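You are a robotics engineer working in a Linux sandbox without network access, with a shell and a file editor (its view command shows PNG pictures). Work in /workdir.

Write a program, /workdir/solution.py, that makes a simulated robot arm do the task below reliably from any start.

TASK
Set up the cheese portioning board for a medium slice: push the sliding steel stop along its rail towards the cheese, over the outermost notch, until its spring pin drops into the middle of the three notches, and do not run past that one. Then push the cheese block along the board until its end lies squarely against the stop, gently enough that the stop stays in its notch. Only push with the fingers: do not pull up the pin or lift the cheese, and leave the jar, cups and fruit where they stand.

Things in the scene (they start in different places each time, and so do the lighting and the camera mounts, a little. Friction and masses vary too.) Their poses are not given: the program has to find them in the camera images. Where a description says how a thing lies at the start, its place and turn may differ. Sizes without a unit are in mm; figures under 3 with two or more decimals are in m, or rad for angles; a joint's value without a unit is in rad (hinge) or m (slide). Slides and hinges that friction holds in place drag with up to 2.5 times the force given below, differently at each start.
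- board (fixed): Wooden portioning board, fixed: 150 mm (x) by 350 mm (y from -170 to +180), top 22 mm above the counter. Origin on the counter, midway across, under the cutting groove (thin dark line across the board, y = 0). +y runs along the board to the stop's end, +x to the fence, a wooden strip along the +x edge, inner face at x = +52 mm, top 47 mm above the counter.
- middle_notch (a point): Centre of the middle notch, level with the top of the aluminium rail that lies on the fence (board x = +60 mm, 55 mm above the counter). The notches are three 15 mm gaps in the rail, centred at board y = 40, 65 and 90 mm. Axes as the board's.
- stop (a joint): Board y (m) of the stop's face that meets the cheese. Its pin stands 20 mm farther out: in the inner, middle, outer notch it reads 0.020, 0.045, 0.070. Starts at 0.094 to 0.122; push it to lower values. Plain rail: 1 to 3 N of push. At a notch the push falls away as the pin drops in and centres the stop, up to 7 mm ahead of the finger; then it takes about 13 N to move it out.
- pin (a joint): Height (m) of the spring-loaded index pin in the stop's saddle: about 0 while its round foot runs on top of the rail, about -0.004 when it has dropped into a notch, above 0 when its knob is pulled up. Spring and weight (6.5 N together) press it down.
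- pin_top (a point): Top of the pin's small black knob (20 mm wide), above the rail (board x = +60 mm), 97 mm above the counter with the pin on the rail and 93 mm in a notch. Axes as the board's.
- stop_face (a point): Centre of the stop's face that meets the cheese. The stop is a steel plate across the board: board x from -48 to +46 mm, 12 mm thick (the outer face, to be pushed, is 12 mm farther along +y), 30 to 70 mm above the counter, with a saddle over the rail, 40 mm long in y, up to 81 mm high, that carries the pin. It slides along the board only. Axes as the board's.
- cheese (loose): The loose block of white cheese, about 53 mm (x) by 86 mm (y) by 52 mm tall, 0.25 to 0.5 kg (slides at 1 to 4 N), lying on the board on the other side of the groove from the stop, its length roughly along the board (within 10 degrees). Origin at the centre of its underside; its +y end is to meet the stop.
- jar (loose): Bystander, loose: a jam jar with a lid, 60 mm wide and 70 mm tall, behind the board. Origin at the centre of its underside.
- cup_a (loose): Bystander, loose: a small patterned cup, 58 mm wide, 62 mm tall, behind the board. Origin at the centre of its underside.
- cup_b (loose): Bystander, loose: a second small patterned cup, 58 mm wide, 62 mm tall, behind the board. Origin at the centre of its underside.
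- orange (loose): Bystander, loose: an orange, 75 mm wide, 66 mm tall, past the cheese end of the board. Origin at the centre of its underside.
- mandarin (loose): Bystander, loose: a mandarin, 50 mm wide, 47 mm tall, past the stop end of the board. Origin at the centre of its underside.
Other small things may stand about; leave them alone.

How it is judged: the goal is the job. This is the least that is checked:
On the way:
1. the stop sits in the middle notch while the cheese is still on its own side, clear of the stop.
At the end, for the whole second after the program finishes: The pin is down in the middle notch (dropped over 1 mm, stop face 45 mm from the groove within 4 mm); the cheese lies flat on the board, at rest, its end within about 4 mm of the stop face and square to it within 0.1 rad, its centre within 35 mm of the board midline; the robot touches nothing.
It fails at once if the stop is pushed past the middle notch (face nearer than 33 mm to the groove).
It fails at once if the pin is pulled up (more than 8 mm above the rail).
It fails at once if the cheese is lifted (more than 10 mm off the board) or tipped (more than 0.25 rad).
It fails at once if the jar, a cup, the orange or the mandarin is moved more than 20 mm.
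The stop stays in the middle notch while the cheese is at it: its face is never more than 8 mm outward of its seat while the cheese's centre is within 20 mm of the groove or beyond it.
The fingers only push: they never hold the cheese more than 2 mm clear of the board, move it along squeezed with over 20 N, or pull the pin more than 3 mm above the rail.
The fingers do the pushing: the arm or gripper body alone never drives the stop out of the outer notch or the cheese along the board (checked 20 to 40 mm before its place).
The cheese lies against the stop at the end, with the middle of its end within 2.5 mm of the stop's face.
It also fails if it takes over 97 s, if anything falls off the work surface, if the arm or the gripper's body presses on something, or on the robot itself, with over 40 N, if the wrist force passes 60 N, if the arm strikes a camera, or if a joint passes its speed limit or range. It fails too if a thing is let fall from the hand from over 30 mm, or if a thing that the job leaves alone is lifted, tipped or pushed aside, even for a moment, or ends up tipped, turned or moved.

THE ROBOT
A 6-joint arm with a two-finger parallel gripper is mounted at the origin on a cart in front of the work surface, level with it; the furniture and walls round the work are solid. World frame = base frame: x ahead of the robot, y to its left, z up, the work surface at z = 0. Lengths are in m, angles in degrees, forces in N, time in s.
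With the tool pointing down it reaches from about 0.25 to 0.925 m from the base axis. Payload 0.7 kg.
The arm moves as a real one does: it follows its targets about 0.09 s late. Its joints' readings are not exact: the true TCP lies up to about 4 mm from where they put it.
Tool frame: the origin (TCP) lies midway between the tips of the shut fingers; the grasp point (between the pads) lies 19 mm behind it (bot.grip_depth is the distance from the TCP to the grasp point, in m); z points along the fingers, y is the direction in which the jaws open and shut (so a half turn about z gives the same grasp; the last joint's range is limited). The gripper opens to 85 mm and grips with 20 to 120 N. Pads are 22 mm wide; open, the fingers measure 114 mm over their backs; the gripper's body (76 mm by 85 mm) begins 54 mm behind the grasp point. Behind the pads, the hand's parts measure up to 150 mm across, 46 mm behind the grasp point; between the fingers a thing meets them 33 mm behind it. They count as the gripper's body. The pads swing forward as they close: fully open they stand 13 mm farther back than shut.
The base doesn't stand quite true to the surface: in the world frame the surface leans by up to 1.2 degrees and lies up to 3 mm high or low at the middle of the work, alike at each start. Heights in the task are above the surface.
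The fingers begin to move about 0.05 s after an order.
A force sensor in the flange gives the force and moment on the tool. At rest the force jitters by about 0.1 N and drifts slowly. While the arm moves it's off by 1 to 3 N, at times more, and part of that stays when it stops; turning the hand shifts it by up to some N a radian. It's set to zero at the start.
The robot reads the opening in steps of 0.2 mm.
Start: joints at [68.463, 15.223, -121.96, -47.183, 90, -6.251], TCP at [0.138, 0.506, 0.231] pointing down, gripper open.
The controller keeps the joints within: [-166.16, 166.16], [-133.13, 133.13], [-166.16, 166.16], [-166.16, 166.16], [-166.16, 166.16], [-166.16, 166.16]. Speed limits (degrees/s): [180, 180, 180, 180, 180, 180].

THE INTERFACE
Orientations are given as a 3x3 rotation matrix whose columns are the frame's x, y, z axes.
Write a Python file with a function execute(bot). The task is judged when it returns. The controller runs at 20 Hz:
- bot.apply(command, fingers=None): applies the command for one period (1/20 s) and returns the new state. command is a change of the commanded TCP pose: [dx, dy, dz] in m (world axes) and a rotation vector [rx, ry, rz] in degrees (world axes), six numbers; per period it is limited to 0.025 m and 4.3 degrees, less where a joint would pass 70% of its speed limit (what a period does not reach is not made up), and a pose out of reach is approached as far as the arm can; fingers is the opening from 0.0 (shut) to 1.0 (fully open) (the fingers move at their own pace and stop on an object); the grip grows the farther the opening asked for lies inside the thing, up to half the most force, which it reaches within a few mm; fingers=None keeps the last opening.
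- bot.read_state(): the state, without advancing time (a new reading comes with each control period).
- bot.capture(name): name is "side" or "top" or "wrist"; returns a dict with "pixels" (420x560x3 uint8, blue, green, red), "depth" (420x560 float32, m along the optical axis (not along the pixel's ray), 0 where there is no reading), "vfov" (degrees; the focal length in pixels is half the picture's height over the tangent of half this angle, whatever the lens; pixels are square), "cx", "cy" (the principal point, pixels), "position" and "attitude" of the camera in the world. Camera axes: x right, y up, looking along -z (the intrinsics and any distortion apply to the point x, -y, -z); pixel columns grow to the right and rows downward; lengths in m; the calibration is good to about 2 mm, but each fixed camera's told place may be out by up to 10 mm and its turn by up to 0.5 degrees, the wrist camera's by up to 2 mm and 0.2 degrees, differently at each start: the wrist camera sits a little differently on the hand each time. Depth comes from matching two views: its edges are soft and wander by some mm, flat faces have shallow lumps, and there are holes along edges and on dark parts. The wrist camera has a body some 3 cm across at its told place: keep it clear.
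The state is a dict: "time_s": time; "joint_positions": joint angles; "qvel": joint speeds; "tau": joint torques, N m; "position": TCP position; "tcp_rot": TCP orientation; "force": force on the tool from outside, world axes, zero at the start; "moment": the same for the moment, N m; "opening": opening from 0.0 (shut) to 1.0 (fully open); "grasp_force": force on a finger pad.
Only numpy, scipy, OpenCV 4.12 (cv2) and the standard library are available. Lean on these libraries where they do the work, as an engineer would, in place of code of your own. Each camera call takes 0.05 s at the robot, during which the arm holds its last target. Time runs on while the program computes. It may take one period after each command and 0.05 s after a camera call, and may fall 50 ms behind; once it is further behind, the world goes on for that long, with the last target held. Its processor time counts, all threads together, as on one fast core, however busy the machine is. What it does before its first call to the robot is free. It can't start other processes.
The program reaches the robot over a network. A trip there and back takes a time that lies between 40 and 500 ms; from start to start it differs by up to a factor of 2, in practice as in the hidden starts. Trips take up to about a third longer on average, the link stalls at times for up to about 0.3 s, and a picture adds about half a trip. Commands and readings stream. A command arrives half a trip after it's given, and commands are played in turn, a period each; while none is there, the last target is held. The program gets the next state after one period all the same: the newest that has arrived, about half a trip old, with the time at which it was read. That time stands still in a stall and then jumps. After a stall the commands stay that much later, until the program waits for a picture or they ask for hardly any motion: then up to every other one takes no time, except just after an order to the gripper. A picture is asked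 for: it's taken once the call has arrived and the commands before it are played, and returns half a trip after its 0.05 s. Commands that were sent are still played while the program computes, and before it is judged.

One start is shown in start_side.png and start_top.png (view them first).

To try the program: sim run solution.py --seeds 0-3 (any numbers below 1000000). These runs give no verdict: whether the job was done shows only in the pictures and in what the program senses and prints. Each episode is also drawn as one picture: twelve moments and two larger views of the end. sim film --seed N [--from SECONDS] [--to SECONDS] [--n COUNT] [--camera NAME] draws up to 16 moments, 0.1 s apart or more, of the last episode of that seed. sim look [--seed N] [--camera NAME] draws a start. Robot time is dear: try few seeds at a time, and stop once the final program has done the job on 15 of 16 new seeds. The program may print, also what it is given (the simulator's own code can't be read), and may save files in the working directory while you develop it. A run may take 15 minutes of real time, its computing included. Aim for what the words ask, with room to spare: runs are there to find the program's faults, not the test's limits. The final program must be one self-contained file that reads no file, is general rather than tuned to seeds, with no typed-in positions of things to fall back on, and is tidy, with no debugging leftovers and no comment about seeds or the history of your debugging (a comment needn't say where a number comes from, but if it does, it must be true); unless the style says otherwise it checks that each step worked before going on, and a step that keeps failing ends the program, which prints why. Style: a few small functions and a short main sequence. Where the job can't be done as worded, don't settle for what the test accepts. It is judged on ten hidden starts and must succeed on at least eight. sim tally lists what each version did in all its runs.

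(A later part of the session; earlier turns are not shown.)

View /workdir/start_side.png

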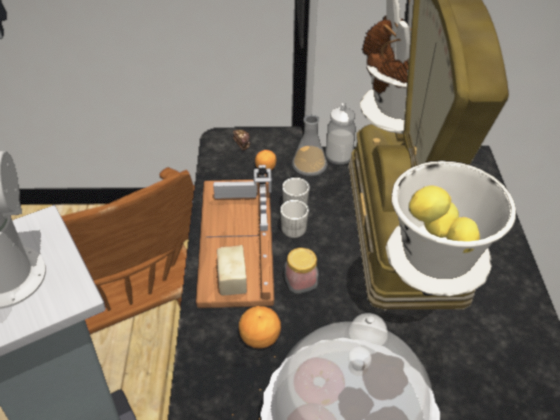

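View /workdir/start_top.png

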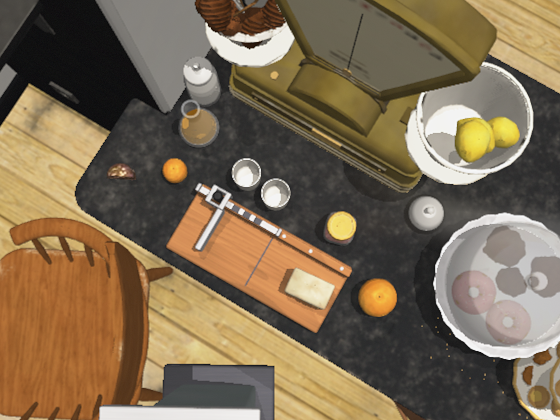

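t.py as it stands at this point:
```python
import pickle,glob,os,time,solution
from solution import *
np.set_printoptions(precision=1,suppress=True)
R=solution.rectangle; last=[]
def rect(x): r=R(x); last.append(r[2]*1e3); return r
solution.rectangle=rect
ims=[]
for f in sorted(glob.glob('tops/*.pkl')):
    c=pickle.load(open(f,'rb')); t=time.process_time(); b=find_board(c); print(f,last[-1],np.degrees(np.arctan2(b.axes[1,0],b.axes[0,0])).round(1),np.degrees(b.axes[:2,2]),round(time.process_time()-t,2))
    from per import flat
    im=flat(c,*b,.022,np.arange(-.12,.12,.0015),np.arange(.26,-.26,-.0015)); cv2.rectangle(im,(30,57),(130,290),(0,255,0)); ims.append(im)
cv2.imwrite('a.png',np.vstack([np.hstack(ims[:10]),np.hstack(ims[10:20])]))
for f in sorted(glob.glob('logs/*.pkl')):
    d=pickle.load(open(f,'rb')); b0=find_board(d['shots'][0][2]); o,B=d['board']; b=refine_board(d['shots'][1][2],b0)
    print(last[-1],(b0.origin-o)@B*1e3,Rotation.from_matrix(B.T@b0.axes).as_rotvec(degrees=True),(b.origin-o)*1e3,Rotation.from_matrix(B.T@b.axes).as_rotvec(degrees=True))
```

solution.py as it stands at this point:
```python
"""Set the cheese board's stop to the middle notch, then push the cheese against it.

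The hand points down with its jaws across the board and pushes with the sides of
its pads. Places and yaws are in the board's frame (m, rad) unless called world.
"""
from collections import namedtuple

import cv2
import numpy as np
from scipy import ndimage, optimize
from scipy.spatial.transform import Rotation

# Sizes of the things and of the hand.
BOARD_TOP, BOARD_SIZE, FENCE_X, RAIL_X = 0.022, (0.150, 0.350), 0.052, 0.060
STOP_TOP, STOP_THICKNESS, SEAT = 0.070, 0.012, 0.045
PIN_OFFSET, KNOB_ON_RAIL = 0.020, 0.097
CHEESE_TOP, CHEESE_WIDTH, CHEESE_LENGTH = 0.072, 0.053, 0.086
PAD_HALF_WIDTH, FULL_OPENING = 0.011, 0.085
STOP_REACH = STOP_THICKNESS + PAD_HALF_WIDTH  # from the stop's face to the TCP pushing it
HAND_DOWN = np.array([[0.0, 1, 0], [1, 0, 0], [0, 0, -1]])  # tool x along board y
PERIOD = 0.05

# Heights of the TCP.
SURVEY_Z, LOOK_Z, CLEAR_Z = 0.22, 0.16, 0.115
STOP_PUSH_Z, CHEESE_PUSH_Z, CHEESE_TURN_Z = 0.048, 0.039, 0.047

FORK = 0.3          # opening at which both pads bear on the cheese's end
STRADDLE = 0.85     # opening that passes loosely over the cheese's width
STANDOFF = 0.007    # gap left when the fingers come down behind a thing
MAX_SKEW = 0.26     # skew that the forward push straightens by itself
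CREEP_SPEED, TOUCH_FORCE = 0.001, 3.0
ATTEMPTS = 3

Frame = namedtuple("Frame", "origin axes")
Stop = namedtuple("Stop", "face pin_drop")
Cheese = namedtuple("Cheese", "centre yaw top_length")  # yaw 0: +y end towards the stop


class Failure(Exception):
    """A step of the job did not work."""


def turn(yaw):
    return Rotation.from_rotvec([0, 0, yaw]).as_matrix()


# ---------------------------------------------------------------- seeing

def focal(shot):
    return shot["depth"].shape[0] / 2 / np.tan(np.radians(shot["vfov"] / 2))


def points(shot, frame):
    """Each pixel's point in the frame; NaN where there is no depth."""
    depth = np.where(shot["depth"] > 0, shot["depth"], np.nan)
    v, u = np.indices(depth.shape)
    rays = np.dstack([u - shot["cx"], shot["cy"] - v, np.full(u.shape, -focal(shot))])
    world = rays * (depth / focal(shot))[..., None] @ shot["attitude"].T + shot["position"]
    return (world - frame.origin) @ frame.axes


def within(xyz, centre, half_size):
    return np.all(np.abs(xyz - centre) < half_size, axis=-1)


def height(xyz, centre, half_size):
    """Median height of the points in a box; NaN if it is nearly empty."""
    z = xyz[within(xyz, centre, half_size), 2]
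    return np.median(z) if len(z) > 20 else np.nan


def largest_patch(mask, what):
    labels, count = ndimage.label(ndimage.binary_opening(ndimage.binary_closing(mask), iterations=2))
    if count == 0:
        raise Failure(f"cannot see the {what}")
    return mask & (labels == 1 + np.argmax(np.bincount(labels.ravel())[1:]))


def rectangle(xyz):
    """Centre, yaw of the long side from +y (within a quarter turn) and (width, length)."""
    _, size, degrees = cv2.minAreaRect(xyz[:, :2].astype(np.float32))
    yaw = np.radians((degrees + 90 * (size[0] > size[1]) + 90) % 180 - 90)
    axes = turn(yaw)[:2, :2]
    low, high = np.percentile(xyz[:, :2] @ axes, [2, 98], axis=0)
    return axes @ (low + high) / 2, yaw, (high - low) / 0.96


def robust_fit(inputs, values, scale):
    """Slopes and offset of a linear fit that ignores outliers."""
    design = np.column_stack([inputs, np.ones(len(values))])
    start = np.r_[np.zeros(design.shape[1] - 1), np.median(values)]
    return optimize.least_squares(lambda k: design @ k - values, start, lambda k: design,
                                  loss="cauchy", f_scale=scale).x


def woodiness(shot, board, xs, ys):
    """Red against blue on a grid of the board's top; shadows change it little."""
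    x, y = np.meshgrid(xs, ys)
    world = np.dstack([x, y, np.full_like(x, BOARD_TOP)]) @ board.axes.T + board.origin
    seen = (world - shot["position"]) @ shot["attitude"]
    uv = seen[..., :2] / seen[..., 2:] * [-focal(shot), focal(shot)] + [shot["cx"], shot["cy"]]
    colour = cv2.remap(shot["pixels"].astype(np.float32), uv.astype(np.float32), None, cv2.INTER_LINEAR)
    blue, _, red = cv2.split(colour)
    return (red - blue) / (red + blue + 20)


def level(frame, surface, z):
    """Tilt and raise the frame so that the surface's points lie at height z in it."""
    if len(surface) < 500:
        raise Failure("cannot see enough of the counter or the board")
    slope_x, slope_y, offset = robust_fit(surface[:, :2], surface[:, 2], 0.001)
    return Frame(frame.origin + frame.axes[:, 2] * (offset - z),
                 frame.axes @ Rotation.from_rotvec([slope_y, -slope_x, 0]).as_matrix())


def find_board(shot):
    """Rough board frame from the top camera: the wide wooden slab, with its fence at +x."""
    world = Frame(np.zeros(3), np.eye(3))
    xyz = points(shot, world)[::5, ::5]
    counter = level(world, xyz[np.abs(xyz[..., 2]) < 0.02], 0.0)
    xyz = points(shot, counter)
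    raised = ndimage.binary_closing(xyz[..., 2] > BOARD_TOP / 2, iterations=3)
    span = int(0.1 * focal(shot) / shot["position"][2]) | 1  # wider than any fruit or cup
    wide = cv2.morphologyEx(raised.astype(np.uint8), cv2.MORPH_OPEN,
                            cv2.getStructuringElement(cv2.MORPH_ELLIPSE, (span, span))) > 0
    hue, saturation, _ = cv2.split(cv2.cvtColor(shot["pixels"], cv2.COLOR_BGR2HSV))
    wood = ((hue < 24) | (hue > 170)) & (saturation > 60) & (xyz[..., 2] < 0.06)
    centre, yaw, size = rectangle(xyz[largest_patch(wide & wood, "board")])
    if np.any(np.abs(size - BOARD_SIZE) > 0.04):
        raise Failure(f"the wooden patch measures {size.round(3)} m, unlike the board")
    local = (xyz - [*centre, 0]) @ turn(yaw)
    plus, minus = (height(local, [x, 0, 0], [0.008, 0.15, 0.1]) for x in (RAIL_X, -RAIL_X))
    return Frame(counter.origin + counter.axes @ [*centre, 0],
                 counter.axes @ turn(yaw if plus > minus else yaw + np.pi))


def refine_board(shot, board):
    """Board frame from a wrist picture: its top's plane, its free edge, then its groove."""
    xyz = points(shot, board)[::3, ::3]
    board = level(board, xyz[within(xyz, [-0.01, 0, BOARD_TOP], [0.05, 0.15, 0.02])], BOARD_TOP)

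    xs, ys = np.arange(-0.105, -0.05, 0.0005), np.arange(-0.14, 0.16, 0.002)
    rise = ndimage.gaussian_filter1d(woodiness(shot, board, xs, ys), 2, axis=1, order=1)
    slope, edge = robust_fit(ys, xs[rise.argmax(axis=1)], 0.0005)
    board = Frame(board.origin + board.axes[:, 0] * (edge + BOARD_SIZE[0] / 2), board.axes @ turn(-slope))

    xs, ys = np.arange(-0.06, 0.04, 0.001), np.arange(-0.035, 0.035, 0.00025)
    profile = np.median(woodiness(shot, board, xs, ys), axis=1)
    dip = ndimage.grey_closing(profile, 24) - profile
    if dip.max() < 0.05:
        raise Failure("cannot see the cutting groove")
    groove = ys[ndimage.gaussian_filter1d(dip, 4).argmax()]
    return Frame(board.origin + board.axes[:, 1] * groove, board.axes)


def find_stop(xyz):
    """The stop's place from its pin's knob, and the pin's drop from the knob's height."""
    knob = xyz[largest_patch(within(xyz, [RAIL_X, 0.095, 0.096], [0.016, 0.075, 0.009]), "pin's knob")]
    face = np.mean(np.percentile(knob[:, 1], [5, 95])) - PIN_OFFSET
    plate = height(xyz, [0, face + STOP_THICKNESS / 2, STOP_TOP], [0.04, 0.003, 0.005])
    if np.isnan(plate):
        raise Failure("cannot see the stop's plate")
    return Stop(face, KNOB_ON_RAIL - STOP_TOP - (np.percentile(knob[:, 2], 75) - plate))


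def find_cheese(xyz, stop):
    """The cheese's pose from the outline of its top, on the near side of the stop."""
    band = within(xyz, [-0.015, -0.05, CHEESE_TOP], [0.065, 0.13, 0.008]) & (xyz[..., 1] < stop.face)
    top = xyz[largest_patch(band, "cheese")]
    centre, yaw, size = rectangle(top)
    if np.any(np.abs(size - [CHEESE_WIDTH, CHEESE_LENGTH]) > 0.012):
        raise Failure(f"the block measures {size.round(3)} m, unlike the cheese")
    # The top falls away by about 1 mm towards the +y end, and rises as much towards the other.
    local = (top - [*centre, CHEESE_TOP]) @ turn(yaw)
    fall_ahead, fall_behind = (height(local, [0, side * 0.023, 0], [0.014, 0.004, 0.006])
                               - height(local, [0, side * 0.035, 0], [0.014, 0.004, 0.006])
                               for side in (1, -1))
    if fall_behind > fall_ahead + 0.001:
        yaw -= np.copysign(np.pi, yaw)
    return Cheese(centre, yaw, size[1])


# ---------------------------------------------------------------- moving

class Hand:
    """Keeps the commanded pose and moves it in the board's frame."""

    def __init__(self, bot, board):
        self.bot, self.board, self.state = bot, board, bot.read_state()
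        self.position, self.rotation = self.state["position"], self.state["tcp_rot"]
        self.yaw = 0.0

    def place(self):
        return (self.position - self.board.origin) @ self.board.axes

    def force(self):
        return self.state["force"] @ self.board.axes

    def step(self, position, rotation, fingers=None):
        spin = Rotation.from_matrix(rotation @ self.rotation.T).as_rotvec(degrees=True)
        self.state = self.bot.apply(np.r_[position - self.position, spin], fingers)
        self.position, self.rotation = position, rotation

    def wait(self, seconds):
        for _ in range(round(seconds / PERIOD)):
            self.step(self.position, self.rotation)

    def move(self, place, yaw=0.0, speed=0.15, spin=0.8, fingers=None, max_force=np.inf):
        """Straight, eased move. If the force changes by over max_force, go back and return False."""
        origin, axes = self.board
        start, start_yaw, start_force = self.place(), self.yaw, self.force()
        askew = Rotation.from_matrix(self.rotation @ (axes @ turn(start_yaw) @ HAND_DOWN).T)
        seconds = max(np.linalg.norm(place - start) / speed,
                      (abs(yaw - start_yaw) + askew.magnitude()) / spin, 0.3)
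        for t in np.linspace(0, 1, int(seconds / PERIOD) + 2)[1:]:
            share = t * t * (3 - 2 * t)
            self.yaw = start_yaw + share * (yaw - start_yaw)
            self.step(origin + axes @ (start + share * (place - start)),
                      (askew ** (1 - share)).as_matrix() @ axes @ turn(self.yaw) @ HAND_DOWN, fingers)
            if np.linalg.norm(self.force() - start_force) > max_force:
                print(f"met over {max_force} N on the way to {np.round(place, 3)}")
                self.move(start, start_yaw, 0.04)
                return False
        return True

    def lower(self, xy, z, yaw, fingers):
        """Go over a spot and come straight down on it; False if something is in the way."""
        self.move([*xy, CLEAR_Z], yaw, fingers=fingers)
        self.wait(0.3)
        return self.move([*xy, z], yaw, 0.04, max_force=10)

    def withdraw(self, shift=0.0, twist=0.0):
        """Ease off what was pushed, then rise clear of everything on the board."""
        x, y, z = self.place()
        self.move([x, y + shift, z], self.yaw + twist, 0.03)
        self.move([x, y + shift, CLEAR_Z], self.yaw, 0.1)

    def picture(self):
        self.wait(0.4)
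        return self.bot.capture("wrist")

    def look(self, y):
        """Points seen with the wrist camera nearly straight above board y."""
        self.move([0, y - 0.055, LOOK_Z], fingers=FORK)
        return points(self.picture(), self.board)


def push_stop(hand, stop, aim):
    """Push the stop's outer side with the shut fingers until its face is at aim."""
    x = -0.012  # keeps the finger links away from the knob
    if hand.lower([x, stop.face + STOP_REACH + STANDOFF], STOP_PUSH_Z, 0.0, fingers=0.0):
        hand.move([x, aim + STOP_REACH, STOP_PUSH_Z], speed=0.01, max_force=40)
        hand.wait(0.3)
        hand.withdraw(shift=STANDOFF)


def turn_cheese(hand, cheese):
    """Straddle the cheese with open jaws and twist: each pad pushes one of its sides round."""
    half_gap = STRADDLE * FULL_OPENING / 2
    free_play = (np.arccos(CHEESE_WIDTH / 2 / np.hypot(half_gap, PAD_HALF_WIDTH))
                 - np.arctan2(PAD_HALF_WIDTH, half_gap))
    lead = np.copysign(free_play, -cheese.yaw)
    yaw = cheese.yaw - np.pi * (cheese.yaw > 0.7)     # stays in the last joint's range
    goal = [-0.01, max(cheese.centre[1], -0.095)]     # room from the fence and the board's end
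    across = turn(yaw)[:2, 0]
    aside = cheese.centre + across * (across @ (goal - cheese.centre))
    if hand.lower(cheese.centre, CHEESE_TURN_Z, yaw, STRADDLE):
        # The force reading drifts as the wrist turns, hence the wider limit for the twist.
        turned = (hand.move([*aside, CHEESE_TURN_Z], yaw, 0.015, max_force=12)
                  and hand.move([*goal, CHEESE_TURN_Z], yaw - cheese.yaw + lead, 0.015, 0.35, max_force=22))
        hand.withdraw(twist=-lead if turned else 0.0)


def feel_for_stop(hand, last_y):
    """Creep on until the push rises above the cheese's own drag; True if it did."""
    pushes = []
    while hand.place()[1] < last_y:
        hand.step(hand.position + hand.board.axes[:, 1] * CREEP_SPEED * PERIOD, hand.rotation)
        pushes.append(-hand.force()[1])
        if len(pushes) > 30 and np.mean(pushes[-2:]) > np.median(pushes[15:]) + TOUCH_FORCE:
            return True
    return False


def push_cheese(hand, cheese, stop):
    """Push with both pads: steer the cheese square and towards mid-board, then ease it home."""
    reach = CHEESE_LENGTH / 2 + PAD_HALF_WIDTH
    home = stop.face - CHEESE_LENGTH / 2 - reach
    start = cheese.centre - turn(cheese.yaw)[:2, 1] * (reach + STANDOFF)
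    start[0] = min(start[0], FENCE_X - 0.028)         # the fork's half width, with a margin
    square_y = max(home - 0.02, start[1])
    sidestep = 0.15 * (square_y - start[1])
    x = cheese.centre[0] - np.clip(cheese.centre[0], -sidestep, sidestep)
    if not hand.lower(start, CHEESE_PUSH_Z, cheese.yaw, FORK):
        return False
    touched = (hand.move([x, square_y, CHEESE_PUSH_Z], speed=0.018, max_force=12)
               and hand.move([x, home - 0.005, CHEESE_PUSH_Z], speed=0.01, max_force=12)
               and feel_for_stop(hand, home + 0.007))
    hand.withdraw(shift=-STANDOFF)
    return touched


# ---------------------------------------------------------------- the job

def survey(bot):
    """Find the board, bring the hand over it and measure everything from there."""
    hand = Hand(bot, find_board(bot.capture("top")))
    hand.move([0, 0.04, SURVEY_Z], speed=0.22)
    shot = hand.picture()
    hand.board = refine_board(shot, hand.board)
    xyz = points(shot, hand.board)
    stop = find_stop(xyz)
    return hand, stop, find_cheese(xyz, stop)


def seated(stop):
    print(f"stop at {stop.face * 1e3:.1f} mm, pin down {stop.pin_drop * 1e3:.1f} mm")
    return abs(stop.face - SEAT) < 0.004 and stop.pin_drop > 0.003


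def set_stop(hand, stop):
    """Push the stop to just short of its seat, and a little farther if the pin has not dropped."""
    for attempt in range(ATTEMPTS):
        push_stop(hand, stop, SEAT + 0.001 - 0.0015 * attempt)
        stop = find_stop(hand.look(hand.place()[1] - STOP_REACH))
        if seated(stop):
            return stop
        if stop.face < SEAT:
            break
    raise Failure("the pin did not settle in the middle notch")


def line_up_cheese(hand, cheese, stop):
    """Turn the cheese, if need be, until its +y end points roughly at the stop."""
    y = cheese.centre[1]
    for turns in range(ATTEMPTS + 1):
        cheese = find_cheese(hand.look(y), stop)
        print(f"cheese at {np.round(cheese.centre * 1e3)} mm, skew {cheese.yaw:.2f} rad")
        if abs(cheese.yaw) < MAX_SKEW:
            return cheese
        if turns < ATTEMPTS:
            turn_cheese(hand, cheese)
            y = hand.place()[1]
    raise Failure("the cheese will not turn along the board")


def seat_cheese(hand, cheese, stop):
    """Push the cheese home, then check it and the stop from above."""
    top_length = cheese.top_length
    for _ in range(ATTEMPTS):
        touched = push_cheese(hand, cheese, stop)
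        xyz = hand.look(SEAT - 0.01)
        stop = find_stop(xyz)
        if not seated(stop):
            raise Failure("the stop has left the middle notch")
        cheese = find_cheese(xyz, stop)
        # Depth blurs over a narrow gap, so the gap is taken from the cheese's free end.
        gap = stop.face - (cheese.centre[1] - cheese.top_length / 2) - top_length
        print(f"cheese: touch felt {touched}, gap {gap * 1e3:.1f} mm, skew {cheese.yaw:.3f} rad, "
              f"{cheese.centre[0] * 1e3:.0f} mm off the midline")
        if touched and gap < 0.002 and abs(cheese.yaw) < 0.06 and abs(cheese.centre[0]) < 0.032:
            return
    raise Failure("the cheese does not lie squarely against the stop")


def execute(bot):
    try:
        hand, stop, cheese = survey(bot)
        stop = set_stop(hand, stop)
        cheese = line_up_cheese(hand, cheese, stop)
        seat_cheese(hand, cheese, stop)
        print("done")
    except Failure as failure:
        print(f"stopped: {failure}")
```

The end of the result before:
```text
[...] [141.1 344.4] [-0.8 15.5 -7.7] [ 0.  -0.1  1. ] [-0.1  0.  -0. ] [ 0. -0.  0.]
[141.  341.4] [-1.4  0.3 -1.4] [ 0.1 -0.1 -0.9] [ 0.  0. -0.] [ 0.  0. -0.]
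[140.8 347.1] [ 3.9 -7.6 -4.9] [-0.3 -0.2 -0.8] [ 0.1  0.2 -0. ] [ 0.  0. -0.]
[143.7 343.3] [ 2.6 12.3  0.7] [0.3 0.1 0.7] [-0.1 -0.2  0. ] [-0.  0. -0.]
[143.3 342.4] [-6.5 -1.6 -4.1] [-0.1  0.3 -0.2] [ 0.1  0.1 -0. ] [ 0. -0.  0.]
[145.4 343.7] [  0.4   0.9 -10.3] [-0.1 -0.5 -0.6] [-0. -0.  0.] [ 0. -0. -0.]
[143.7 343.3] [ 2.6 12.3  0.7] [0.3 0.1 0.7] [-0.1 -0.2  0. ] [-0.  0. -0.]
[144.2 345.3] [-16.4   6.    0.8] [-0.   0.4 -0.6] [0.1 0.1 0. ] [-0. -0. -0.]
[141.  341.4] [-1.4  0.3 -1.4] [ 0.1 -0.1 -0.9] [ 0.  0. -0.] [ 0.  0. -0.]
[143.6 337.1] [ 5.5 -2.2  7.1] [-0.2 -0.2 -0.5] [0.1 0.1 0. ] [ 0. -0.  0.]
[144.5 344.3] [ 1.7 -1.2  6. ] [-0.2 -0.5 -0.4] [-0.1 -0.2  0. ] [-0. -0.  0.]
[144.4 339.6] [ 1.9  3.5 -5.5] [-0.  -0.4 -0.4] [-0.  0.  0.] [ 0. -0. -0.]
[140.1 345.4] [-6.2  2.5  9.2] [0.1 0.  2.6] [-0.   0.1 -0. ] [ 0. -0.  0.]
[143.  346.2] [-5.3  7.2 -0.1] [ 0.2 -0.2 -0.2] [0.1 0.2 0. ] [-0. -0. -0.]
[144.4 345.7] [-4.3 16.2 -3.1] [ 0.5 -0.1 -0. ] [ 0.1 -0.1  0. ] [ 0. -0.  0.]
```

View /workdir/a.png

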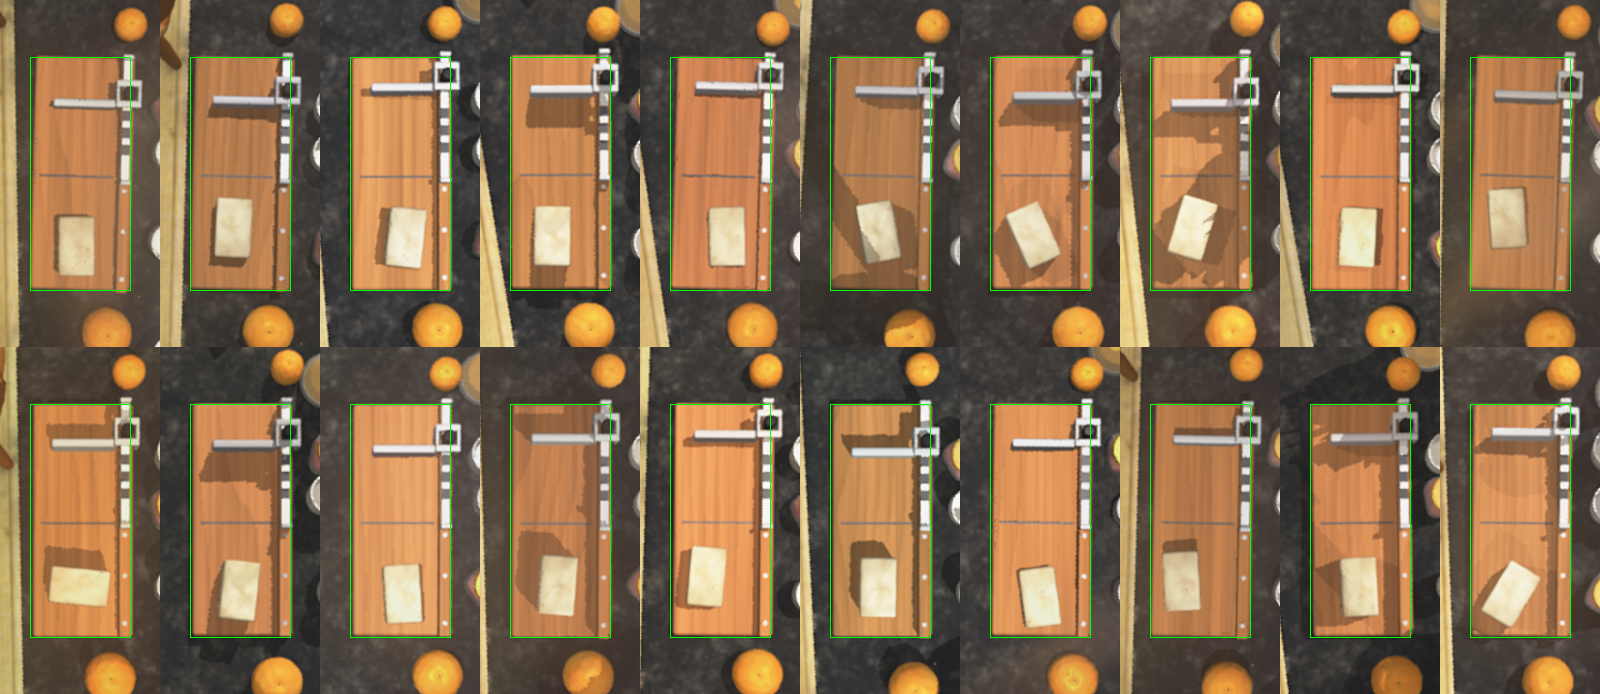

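```bash
cd /workdir; sed -i 's/np.arange(-0.105, -0.05, 0.0005)/np.arange(-0.11, -0.04, 0.0005)/' solution.py; python3 t.py | tail -20 | cut -d']' -f4- | sort | uniq -c | head -20; sim run solution.py --seeds 5002,5003 | grep -v -e printed; sim run solution.py --seeds 7000-7007 | grep -v -e printed
```

```text
      2  [ 0.  0. -0.] [ 0.  0. -0.]
      1  [ 0.1  0.1 -0. ] [ 0. -0.  0.]
      1  [ 0.1  0.2 -0. ] [ 0.  0. -0.]
      1  [ 0.1 -0.1  0. ] [ 0. -0.  0.]
      2  [-0.   0.1 -0. ] [ 0. -0.  0.]
      1  [-0.  -0.1  0. ] [-0. -0. -0.]
      1  [-0.  -0.1 -0. ] [-0.  -0.  -0.1]
      2  [-0.  0.  0.] [ 0. -0. -0.]
      1  [-0. -0.  0.] [ 0. -0. -0.]
      1  [-0.1  0.  -0. ] [ 0. -0.  0.]
      2  [-0.1 -0.2  0. ] [-0.  0. -0.]
      1  [-0.1 -0.2  0. ] [-0. -0.  0.]
      1  [0. 0. 0.] [ 0.  -0.1  0. ]
      1  [0.1 0.1 0. ] [ 0. -0.  0.]
      1  [0.1 0.1 0. ] [-0. -0. -0.]
      1  [0.1 0.2 0. ] [-0. -0. -0.]
seed 5002: ran (38.87 s)
  peaks (forces smoothed over 0.04 s; joint_speed as a share of its limit): {'wrist_N': 23.88, 'joint_speed': 0.28}
    stop at 45.8 mm, pin down 4.1 mm
    cheese at [  -7. -110.] mm, skew 0.14 rad
    stop at 46.0 mm, pin down 4.1 mm
    cheese: touch felt True, gap 0.1 mm, skew -0.001 rad, -1 mm off the midline
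    done
seed 5003: ran (53.9 s)
  peaks (forces smoothed over 0.04 s; joint_speed as a share of its limit): {'wrist_N': 30.49, 'joint_speed': 0.4}
    stop at 45.2 mm, pin down 4.3 mm
    cheese at [ -9. -95.] mm, skew 1.47 rad
    cheese at [-10. -97.] mm, skew 0.03 rad
    stop at 45.4 mm, pin down 4.4 mm
    cheese: touch felt True, gap 0.3 mm, skew 0.003 rad, -1 mm off the midline
    done
seed 5002 drawn, picture: /workdir/pics/film_59_5002.png
seed 5003 drawn, picture: /workdir/pics/film_59_5003.png
2 run
seed 7000: ran (37.85 s)
  peaks (forces smoothed over 0.04 s; joint_speed as a share of its limit): {'wrist_N': 30.81, 'joint_speed': 0.28}
    stop at 45.5 mm, pin down 4.4 mm
    cheese at [  -2. -109.] mm, skew -0.15 rad
    stop at 45.6 mm, pin down 4.2 mm
    cheese: touch felt True, gap 0.4 mm, skew -0.000 rad, 3 mm off the midline
    done
seed 7001: ran (37.14 s)
  peaks (forces smoothed over 0.04 s; joint_speed as a share of its limit): {'wrist_N': 25.87, 'joint_speed': 0.3}
    stop at 45.6 mm, pin down 4.3 mm
    cheese at [   1. -107.] mm, skew -0.00 rad
    stop at 45.6 mm, pin down 4.4 mm
    cheese: touch felt True, gap -0.7 mm, skew 0.000 rad, 0 mm off the midline
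    done
seed 7002: ran (37.03 s)
  peaks (forces smoothed over 0.04 s; joint_speed as a share of its limit): {'wrist_N': 31.45, 'joint_speed': 0.28}
    stop at 45.8 mm, pin down 4.3 mm
    cheese at [  -2. -101.] mm, skew 0.13 rad
    stop at 45.9 mm, pin down 4.5 mm
    cheese: touch felt True, gap 0.8 mm, skew 0.002 rad, -0 mm off the midline
    done
seed 7003: ran (36.64 s)
  peaks (forces smoothed over 0.04 s; joint_speed as a share of its limit): {'wrist_N': 26.46, 'joint_speed': 0.28}
    stop at 46.0 mm, pin down 4.2 mm
    cheese at [-17. -97.] mm, skew -0.26 rad
    stop at 46.3 mm, pin down 4.2 mm
    cheese: touch felt True, gap 0.4 mm, skew -0.007 rad, -2 mm off the midline
    done
seed 7004: ran (37.09 s)
  peaks (forces smoothed over 0.04 s; joint_speed as a share of its limit): {'wrist_N': 27.94, 'joint_speed': 0.31}
    stop at 45.5 mm, pin down 4.2 mm
    cheese at [ -8. -90.] mm, skew 0.12 rad
    stop at 46.2 mm, pin down 4.2 mm
    cheese: touch felt True, gap 0.9 mm, skew 0.000 rad, -1 mm off the midline
    done
seed 7005: ran (55.54 s)
  peaks (forces smoothed over 0.04 s; joint_speed as a share of its limit): {'wrist_N': 29.32, 'joint_speed': 0.41}
    stop at 46.2 mm, pin down 4.2 mm
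    cheese at [-11. -97.] mm, skew 2.52 rad
    cheese at [ -9. -94.] mm, skew 0.02 rad
    stop at 46.0 mm, pin down 4.3 mm
    cheese: touch felt True, gap -0.1 mm, skew -0.006 rad, -1 mm off the midline
    done
seed 7006: ran (34.91 s, 0.13 s of it while the program computed)
  peaks (forces smoothed over 0.04 s; joint_speed as a share of its limit): {'wrist_N': 23.96, 'joint_speed': 0.28}
    stop at 46.0 mm, pin down 4.3 mm
    cheese at [-15. -96.] mm, skew 0.22 rad
    stop at 46.0 mm, pin down 4.2 mm
    cheese: touch felt True, gap -0.0 mm, skew -0.000 rad, -5 mm off the midline
    done
seed 7007: ran (38.11 s)
  peaks (forces smoothed over 0.04 s; joint_speed as a share of its limit): {'wrist_N': 31.54, 'joint_speed': 0.27}
    stop at 45.3 mm, pin down 4.4 mm
    cheese at [   4. -100.] mm, skew 0.05 rad
    stop at 45.0 mm, pin down 4.4 mm
    cheese: touch felt True, gap 0.1 mm, skew -0.012 rad, 0 mm off the midline
    done
seed 7000 drawn, picture: /workdir/pics/film_67_7000.png
seed 7001 drawn, picture: /workdir/pics/film_67_7001.png
seed 7002 drawn, picture: /workdir/pics/film_67_7002.png
seed 7003 drawn, picture: /workdir/pics/film_67_7003.png
seed 7004 drawn, picture: /workdir/pics/film_67_7004.png
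seed 7005 drawn, picture: /workdir/pics/film_67_7005.png
seed 7006 drawn, picture: /workdir/pics/film_67_7006.png
seed 7007 drawn, picture: /workdir/pics/film_67_7007.png
8 run
```

```bash
cd /workdir; sim run solution.py --seeds 7008-7015 | grep -v -e printed -e drawn; python3 -c "
import cv2,numpy as np,glob
ends=[];sides=[]
for s in range(7000,7016):
    im=cv2.imread(glob.glob('pics/film_*_%d.png'%s)[0]); e=im[675:1000,150:550].copy(); cv2.putText(e,str(s),(3,315),0,.7,(0,255,0),2); ends.append(e)
    sides.append(cv2.resize(np.hstack([im[55:215,85:205],im[505:665,985:1105]]),None,fx=2,fy=2))
cv2.imwrite('a.png',np.vstack([np.hstack(ends[k:k+4]) for k in range(0,16,4)]))
cv2.imwrite('b.png',np.vstack([np.hstack(sides[k:k+4]) for k in range(0,16,4)]))"; sim tally
```

View /workdir/a.png

View /workdir/b.png

```text
seed 7008: ran (38.31 s)
  peaks (forces smoothed over 0.04 s; joint_speed as a share of its limit): {'wrist_N': 27.39, 'joint_speed': 0.28}
    stop at 46.1 mm, pin down 4.4 mm
    cheese at [-10. -98.] mm, skew -0.07 rad
    stop at 45.9 mm, pin down 4.4 mm
    cheese: touch felt True, gap 0.7 mm, skew -0.008 rad, 0 mm off the midline
    done
seed 7009: ran (36.51 s)
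  peaks (forces smoothed over 0.04 s; joint_speed as a share of its limit): {'wrist_N': 25.76, 'joint_speed': 0.27}
    stop at 45.3 mm, pin down 4.4 mm
    cheese at [ -6. -93.] mm, skew 0.07 rad
    stop at 45.8 mm, pin down 4.3 mm
    cheese: touch felt True, gap 0.6 mm, skew -0.002 rad, -1 mm off the midline
    done
seed 7010: ran (35.78 s)
  peaks (forces smoothed over 0.04 s; joint_speed as a share of its limit): {'wrist_N': 29.65, 'joint_speed': 0.3}
    stop at 47.1 mm, pin down 4.3 mm
    cheese at [ -6. -66.] mm, skew 0.25 rad
    stop at 46.2 mm, pin down 4.2 mm
    cheese: touch felt True, gap 0.1 mm, skew -0.013 rad, -0 mm off the midline
    done
seed 7011: ran (37.01 s)
  peaks (forces smoothed over 0.04 s; joint_speed as a share of its limit): {'wrist_N': 27.86, 'joint_speed': 0.26}
    stop at 45.8 mm, pin down 4.4 mm
    cheese at [   4. -108.] mm, skew -0.05 rad
    stop at 45.6 mm, pin down 4.6 mm
    cheese: touch felt True, gap 0.3 mm, skew 0.004 rad, 1 mm off the midline
    done
seed 7012: ran (36.26 s)
  peaks (forces smoothed over 0.04 s; joint_speed as a share of its limit): {'wrist_N': 26.76, 'joint_speed': 0.27}
    stop at 46.4 mm, pin down 4.2 mm
    cheese at [   1. -104.] mm, skew 0.07 rad
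    stop at 46.4 mm, pin down 4.2 mm
    cheese: touch felt True, gap 0.4 mm, skew 0.009 rad, 0 mm off the midline
    done
seed 7013: ran (53.13 s)
  peaks (forces smoothed over 0.04 s; joint_speed as a share of its limit): {'wrist_N': 26.63, 'joint_speed': 0.41}
    stop at 46.3 mm, pin down 4.2 mm
    cheese at [ -20. -102.] mm, skew 2.69 rad
    cheese at [ -8. -95.] mm, skew 0.04 rad
    stop at 46.3 mm, pin down 4.3 mm
    cheese: touch felt True, gap 0.1 mm, skew -0.002 rad, -1 mm off the midline
    done
seed 7014: ran (39.35 s)
  peaks (forces smoothed over 0.04 s; joint_speed as a share of its limit): {'wrist_N': 25.21, 'joint_speed': 0.29}
    stop at 45.5 mm, pin down 4.4 mm
    cheese at [   4. -107.] mm, skew -0.12 rad
    stop at 45.9 mm, pin down 4.3 mm
    cheese: touch felt True, gap 0.4 mm, skew 0.007 rad, 2 mm off the midline
    done
seed 7015: ran (39.28 s)
  peaks (forces smoothed over 0.04 s; joint_speed as a share of its limit): {'wrist_N': 27.89, 'joint_speed': 0.3}
    stop at 45.9 mm, pin down 4.3 mm
    cheese at [ -11. -107.] mm, skew -0.13 rad
    stop at 46.3 mm, pin down 4.4 mm
    cheese: touch felt True, gap 0.7 mm, skew -0.001 rad, -0 mm off the midline
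    done
8 run
version 1, cap.py: 4 runs, on seeds 0-3; peak wrist force 0 N, highest fall 0 mm, largest shift of a thing to be left alone 0 mm
version 2, e1.py: 3 runs, on seeds 0-2; peak wrist force 2 N, highest fall 0 mm, largest shift of a thing to be left alone 0 mm
version 3, dev.py: 3 runs, on seeds 0-2; peak wrist force 29 N, highest fall 0 mm, largest shift of a thing to be left alone 0 mm
version 4, e2.py: 9 runs, on seeds 19,23,35,57,64,67,75,95,101; peak wrist force 2 N, highest fall 0 mm, largest shift of a thing to be left alone 0 mm
version 5, dev.py: 3 runs, on seeds 23,64,92; peak wrist force 29 N, highest fall 0 mm, largest shift of a thing to be left alone 0 mm
version 6, dev.py: 6 runs, on seeds 35,39,56-57,76,80; peak wrist force 32 N, highest fall 0 mm, largest shift of a thing to be left alone 0 mm
version 7, solution.py: 9 runs, on seeds 92,5000-5007; peak wrist force 32 N, highest fall 0 mm, largest shift of a thing to be left alone 0 mm
version 8, cap.py: 20 runs, on seeds 11,25,28,41,45,48,51,58,65,68,70-71,79,86-87,93,96-97,5002-5003; peak wrist force 0 N, highest fall 0 mm, largest shift of a thing to be left alone 0 mm
version 9, solution.py as it stands: 18 runs, on seeds 5002-5003,7000-7015; peak wrist force 32 N, highest fall 0 mm, largest shift of a thing to be left alone 0 mm
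```

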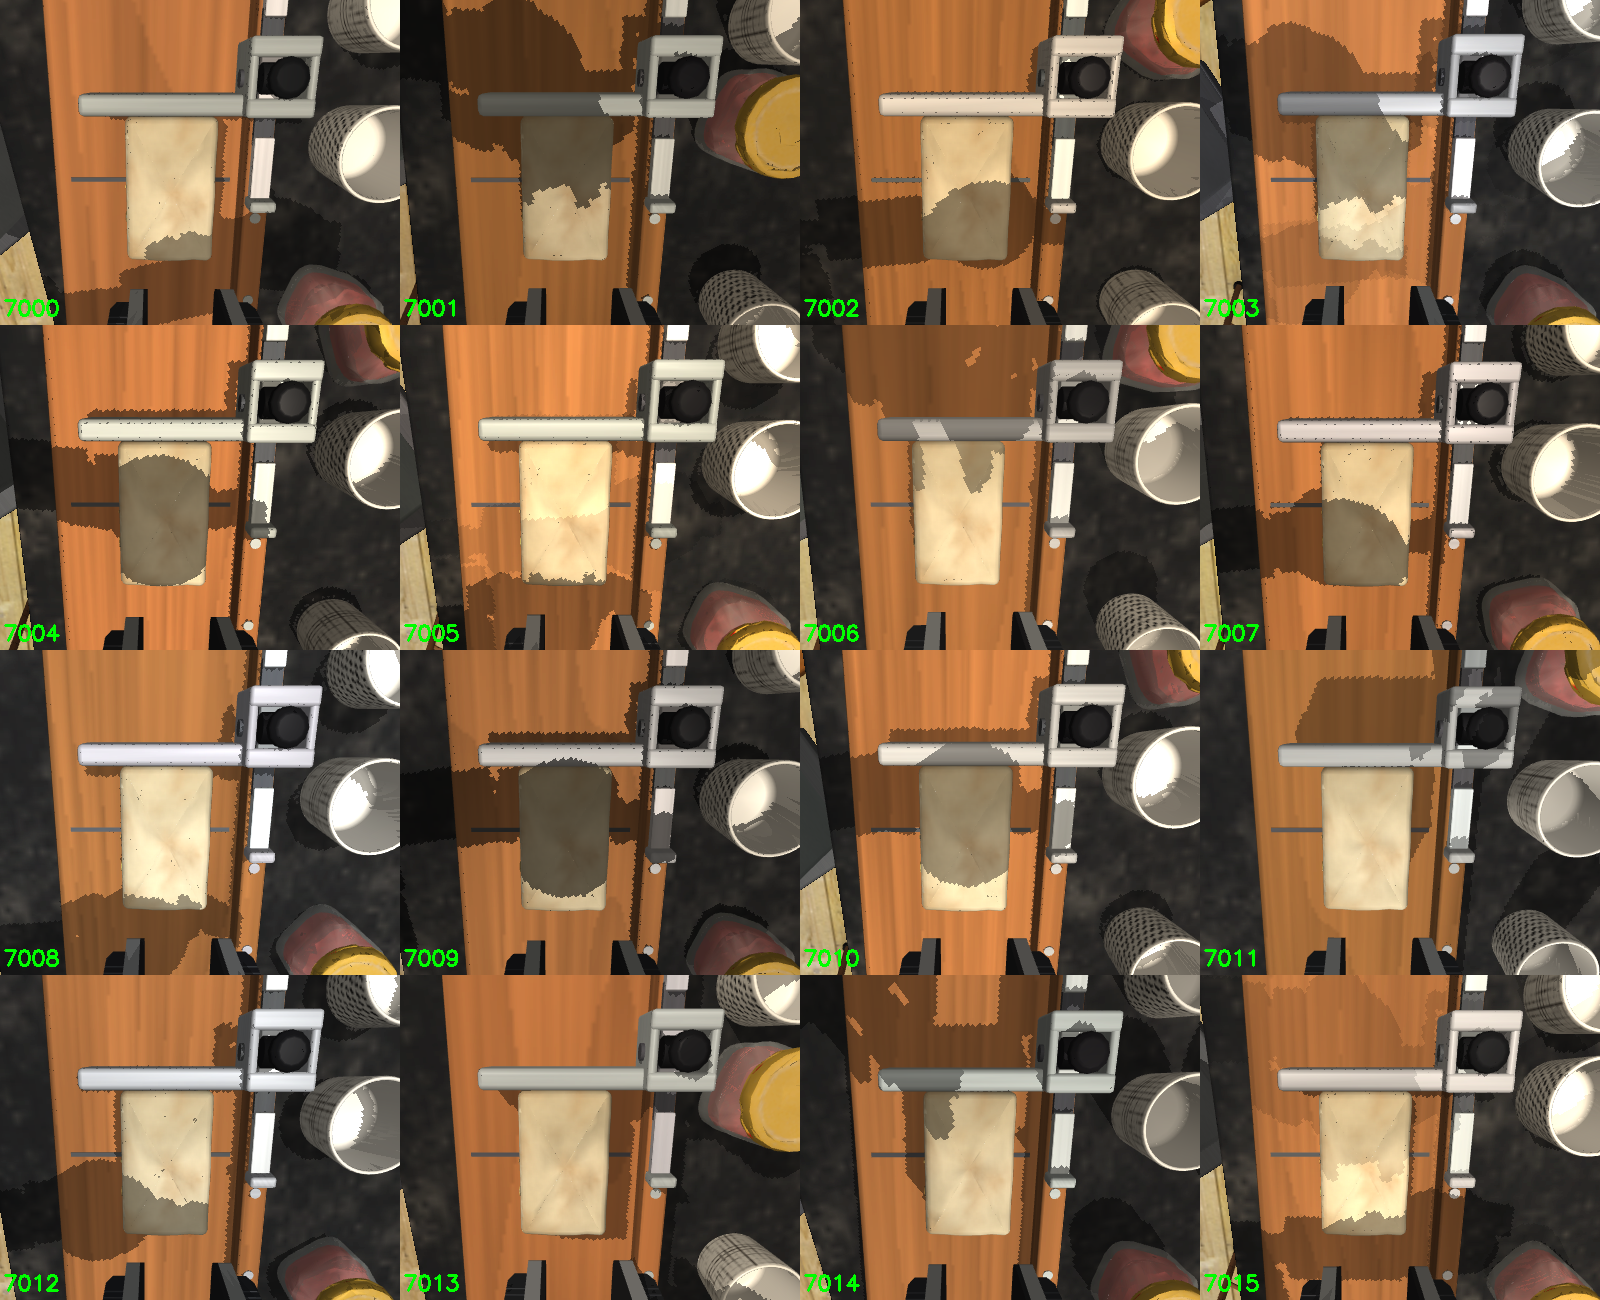

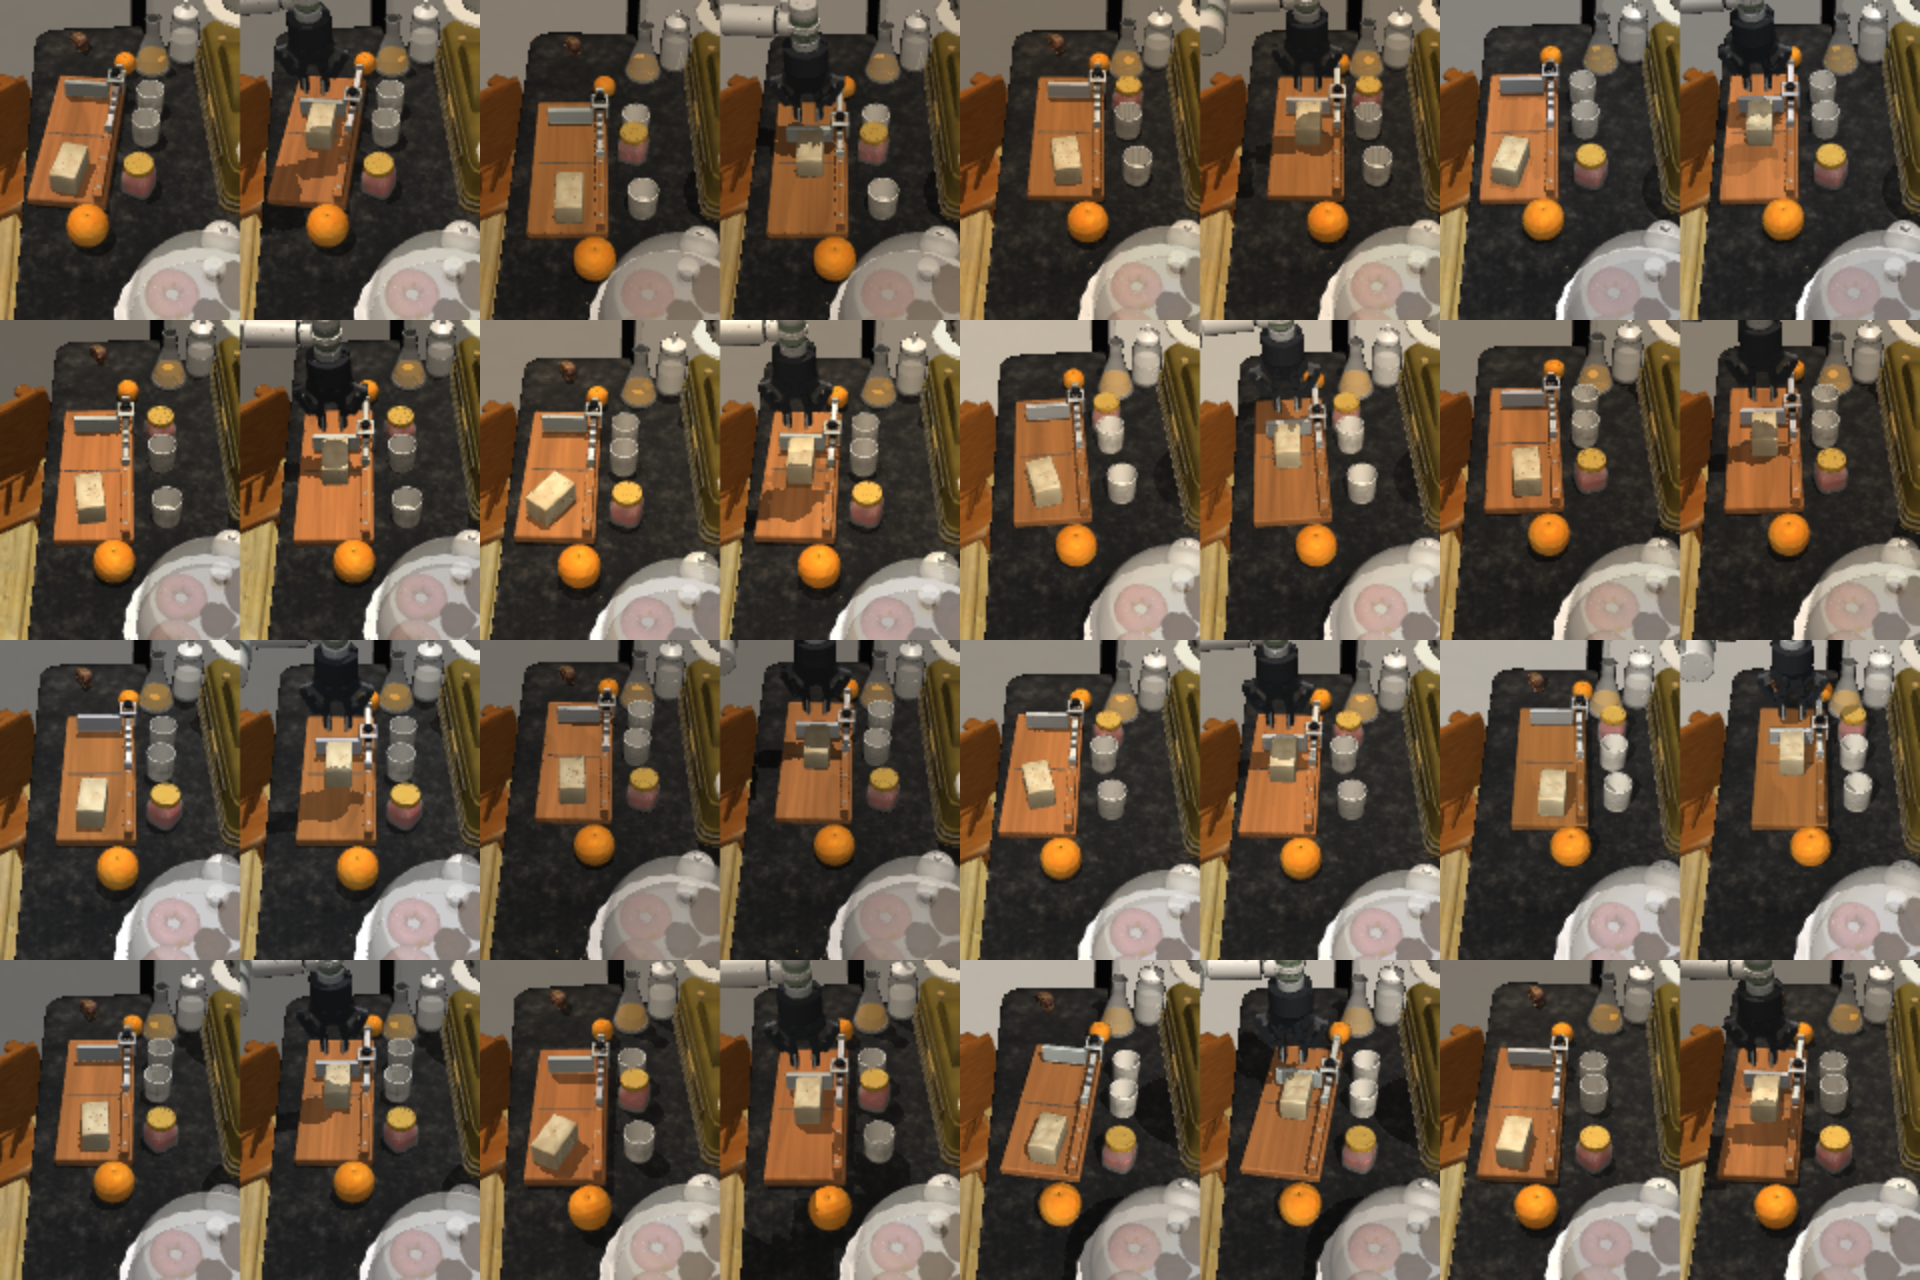

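```bash
cd /workdir; rm -rf cap* w_*.pkl r???.png a.png b.png v*.py t.py e1.py e2.py base.py per.py dev.py logtail.py plot.py stats.py bad.txt tops looks logs __pycache__; ls; wc -l solution.py; grep -n -i -E "seed|pickle|open\(|debug" solution.py; sed -n '255,400p' solution.py; sim tally | tail -1
```

```text
pics
solution.py
start_side.png
start_top.png
374 solution.py


def turn_cheese(hand, cheese):
    """Straddle the cheese with open jaws and twist: each pad pushes one of its sides round."""
    half_gap = STRADDLE * FULL_OPENING / 2
    free_play = (np.arccos(CHEESE_WIDTH / 2 / np.hypot(half_gap, PAD_HALF_WIDTH))
                 - np.arctan2(PAD_HALF_WIDTH, half_gap))
    lead = np.copysign(free_play, -cheese.yaw)
    yaw = cheese.yaw - np.pi * (cheese.yaw > 0.7)     # stays in the last joint's range
    goal = [-0.01, max(cheese.centre[1], -0.095)]     # room from the fence and the board's end
    across = turn(yaw)[:2, 0]
    aside = cheese.centre + across * (across @ (goal - cheese.centre))
    if hand.lower(cheese.centre, CHEESE_TURN_Z, yaw, STRADDLE):
        # The force reading drifts as the wrist turns, hence the wider limit for the twist.
        turned = (hand.move([*aside, CHEESE_TURN_Z], yaw, 0.015, max_force=12)
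                  and hand.move([*goal, CHEESE_TURN_Z], yaw - cheese.yaw + lead, 0.015, 0.35, max_force=22))
        hand.withdraw(twist=-lead if turned else 0.0)


def feel_for_stop(hand, last_y):
    """Creep on until the push rises above the cheese's own drag; True if it did."""
    pushes = []
    while hand.place()[1] < last_y:
        hand.step(hand.position + hand.board.axes[:, 1] * CREEP_SPEED * PERIOD, hand.rotation)
        pushes.append(-hand.force()[1])
        if len(pushes) > 30 and np.mean(pushes[-2:]) > np.median(pushes[15:]) + TOUCH_FORCE:
            return True
    return False


def push_cheese(hand, cheese, stop):
    """Push with both pads: steer the cheese square and towards mid-board, then ease it home."""
    reach = CHEESE_LENGTH / 2 + PAD_HALF_WIDTH
    home = stop.face - CHEESE_LENGTH / 2 - reach
    start = cheese.centre - turn(cheese.yaw)[:2, 1] * (reach + STANDOFF)
    start[0] = min(start[0], FENCE_X - 0.028)         # the fork's half width, with a margin
    square_y = max(home - 0.02, start[1])
    sidestep = 0.15 * (square_y - start[1])
    x = cheese.centre[0] - np.clip(cheese.centre[0], -sidestep, sidestep)
    if not hand.lower(start, CHEESE_PUSH_Z, cheese.yaw, FORK):
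        return False
    touched = (hand.move([x, square_y, CHEESE_PUSH_Z], speed=0.018, max_force=12)
               and hand.move([x, home - 0.005, CHEESE_PUSH_Z], speed=0.01, max_force=12)
               and feel_for_stop(hand, home + 0.007))
    hand.withdraw(shift=-STANDOFF)
    return touched


# ---------------------------------------------------------------- the job

def survey(bot):
    """Find the board, bring the hand over it and measure everything from there."""
    hand = Hand(bot, find_board(bot.capture("top")))
    hand.move([0, 0.04, SURVEY_Z], speed=0.22)
    shot = hand.picture()
    hand.board = refine_board(shot, hand.board)
    xyz = points(shot, hand.board)
    stop = find_stop(xyz)
    return hand, stop, find_cheese(xyz, stop)


def seated(stop):
    print(f"stop at {stop.face * 1e3:.1f} mm, pin down {stop.pin_drop * 1e3:.1f} mm")
    return abs(stop.face - SEAT) < 0.004 and stop.pin_drop > 0.003


def set_stop(hand, stop):
    """Push the stop to just short of its seat, and a little farther if the pin has not dropped."""
    for attempt in range(ATTEMPTS):
        push_stop(hand, stop, SEAT + 0.001 - 0.0015 * attempt)
        stop = find_stop(hand.look(hand.place()[1] - STOP_REACH))
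        if seated(stop):
            return stop
        if stop.face < SEAT:
            break
    raise Failure("the pin did not settle in the middle notch")


def line_up_cheese(hand, cheese, stop):
    """Turn the cheese, if need be, until its +y end points roughly at the stop."""
    y = cheese.centre[1]
    for turns in range(ATTEMPTS + 1):
        cheese = find_cheese(hand.look(y), stop)
        print(f"cheese at {np.round(cheese.centre * 1e3)} mm, skew {cheese.yaw:.2f} rad")
        if abs(cheese.yaw) < MAX_SKEW:
            return cheese
        if turns < ATTEMPTS:
            turn_cheese(hand, cheese)
            y = hand.place()[1]
    raise Failure("the cheese will not turn along the board")


def seat_cheese(hand, cheese, stop):
    """Push the cheese home, then check it and the stop from above."""
    top_length = cheese.top_length
    for _ in range(ATTEMPTS):
        touched = push_cheese(hand, cheese, stop)
        xyz = hand.look(SEAT - 0.01)
        stop = find_stop(xyz)
        if not seated(stop):
            raise Failure("the stop has left the middle notch")
        cheese = find_cheese(xyz, stop)
        # Depth blurs over a narrow gap, so the gap is taken from the cheese's free end.
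        gap = stop.face - (cheese.centre[1] - cheese.top_length / 2) - top_length
        print(f"cheese: touch felt {touched}, gap {gap * 1e3:.1f} mm, skew {cheese.yaw:.3f} rad, "
              f"{cheese.centre[0] * 1e3:.0f} mm off the midline")
        if touched and gap < 0.002 and abs(cheese.yaw) < 0.06 and abs(cheese.centre[0]) < 0.032:
            return
    raise Failure("the cheese does not lie squarely against the stop")


def execute(bot):
    try:
        hand, stop, cheese = survey(bot)
        stop = set_stop(hand, stop)
        cheese = line_up_cheese(hand, cheese, stop)
        seat_cheese(hand, cheese, stop)
        print("done")
    except Failure as failure:
        print(f"stopped: {failure}")
version 9, solution.py as it stands: 18 runs, on seeds 5002-5003,7000-7015; peak wrist force 32 N, highest fall 0 mm, largest shift of a thing to be left alone 0 mm
```

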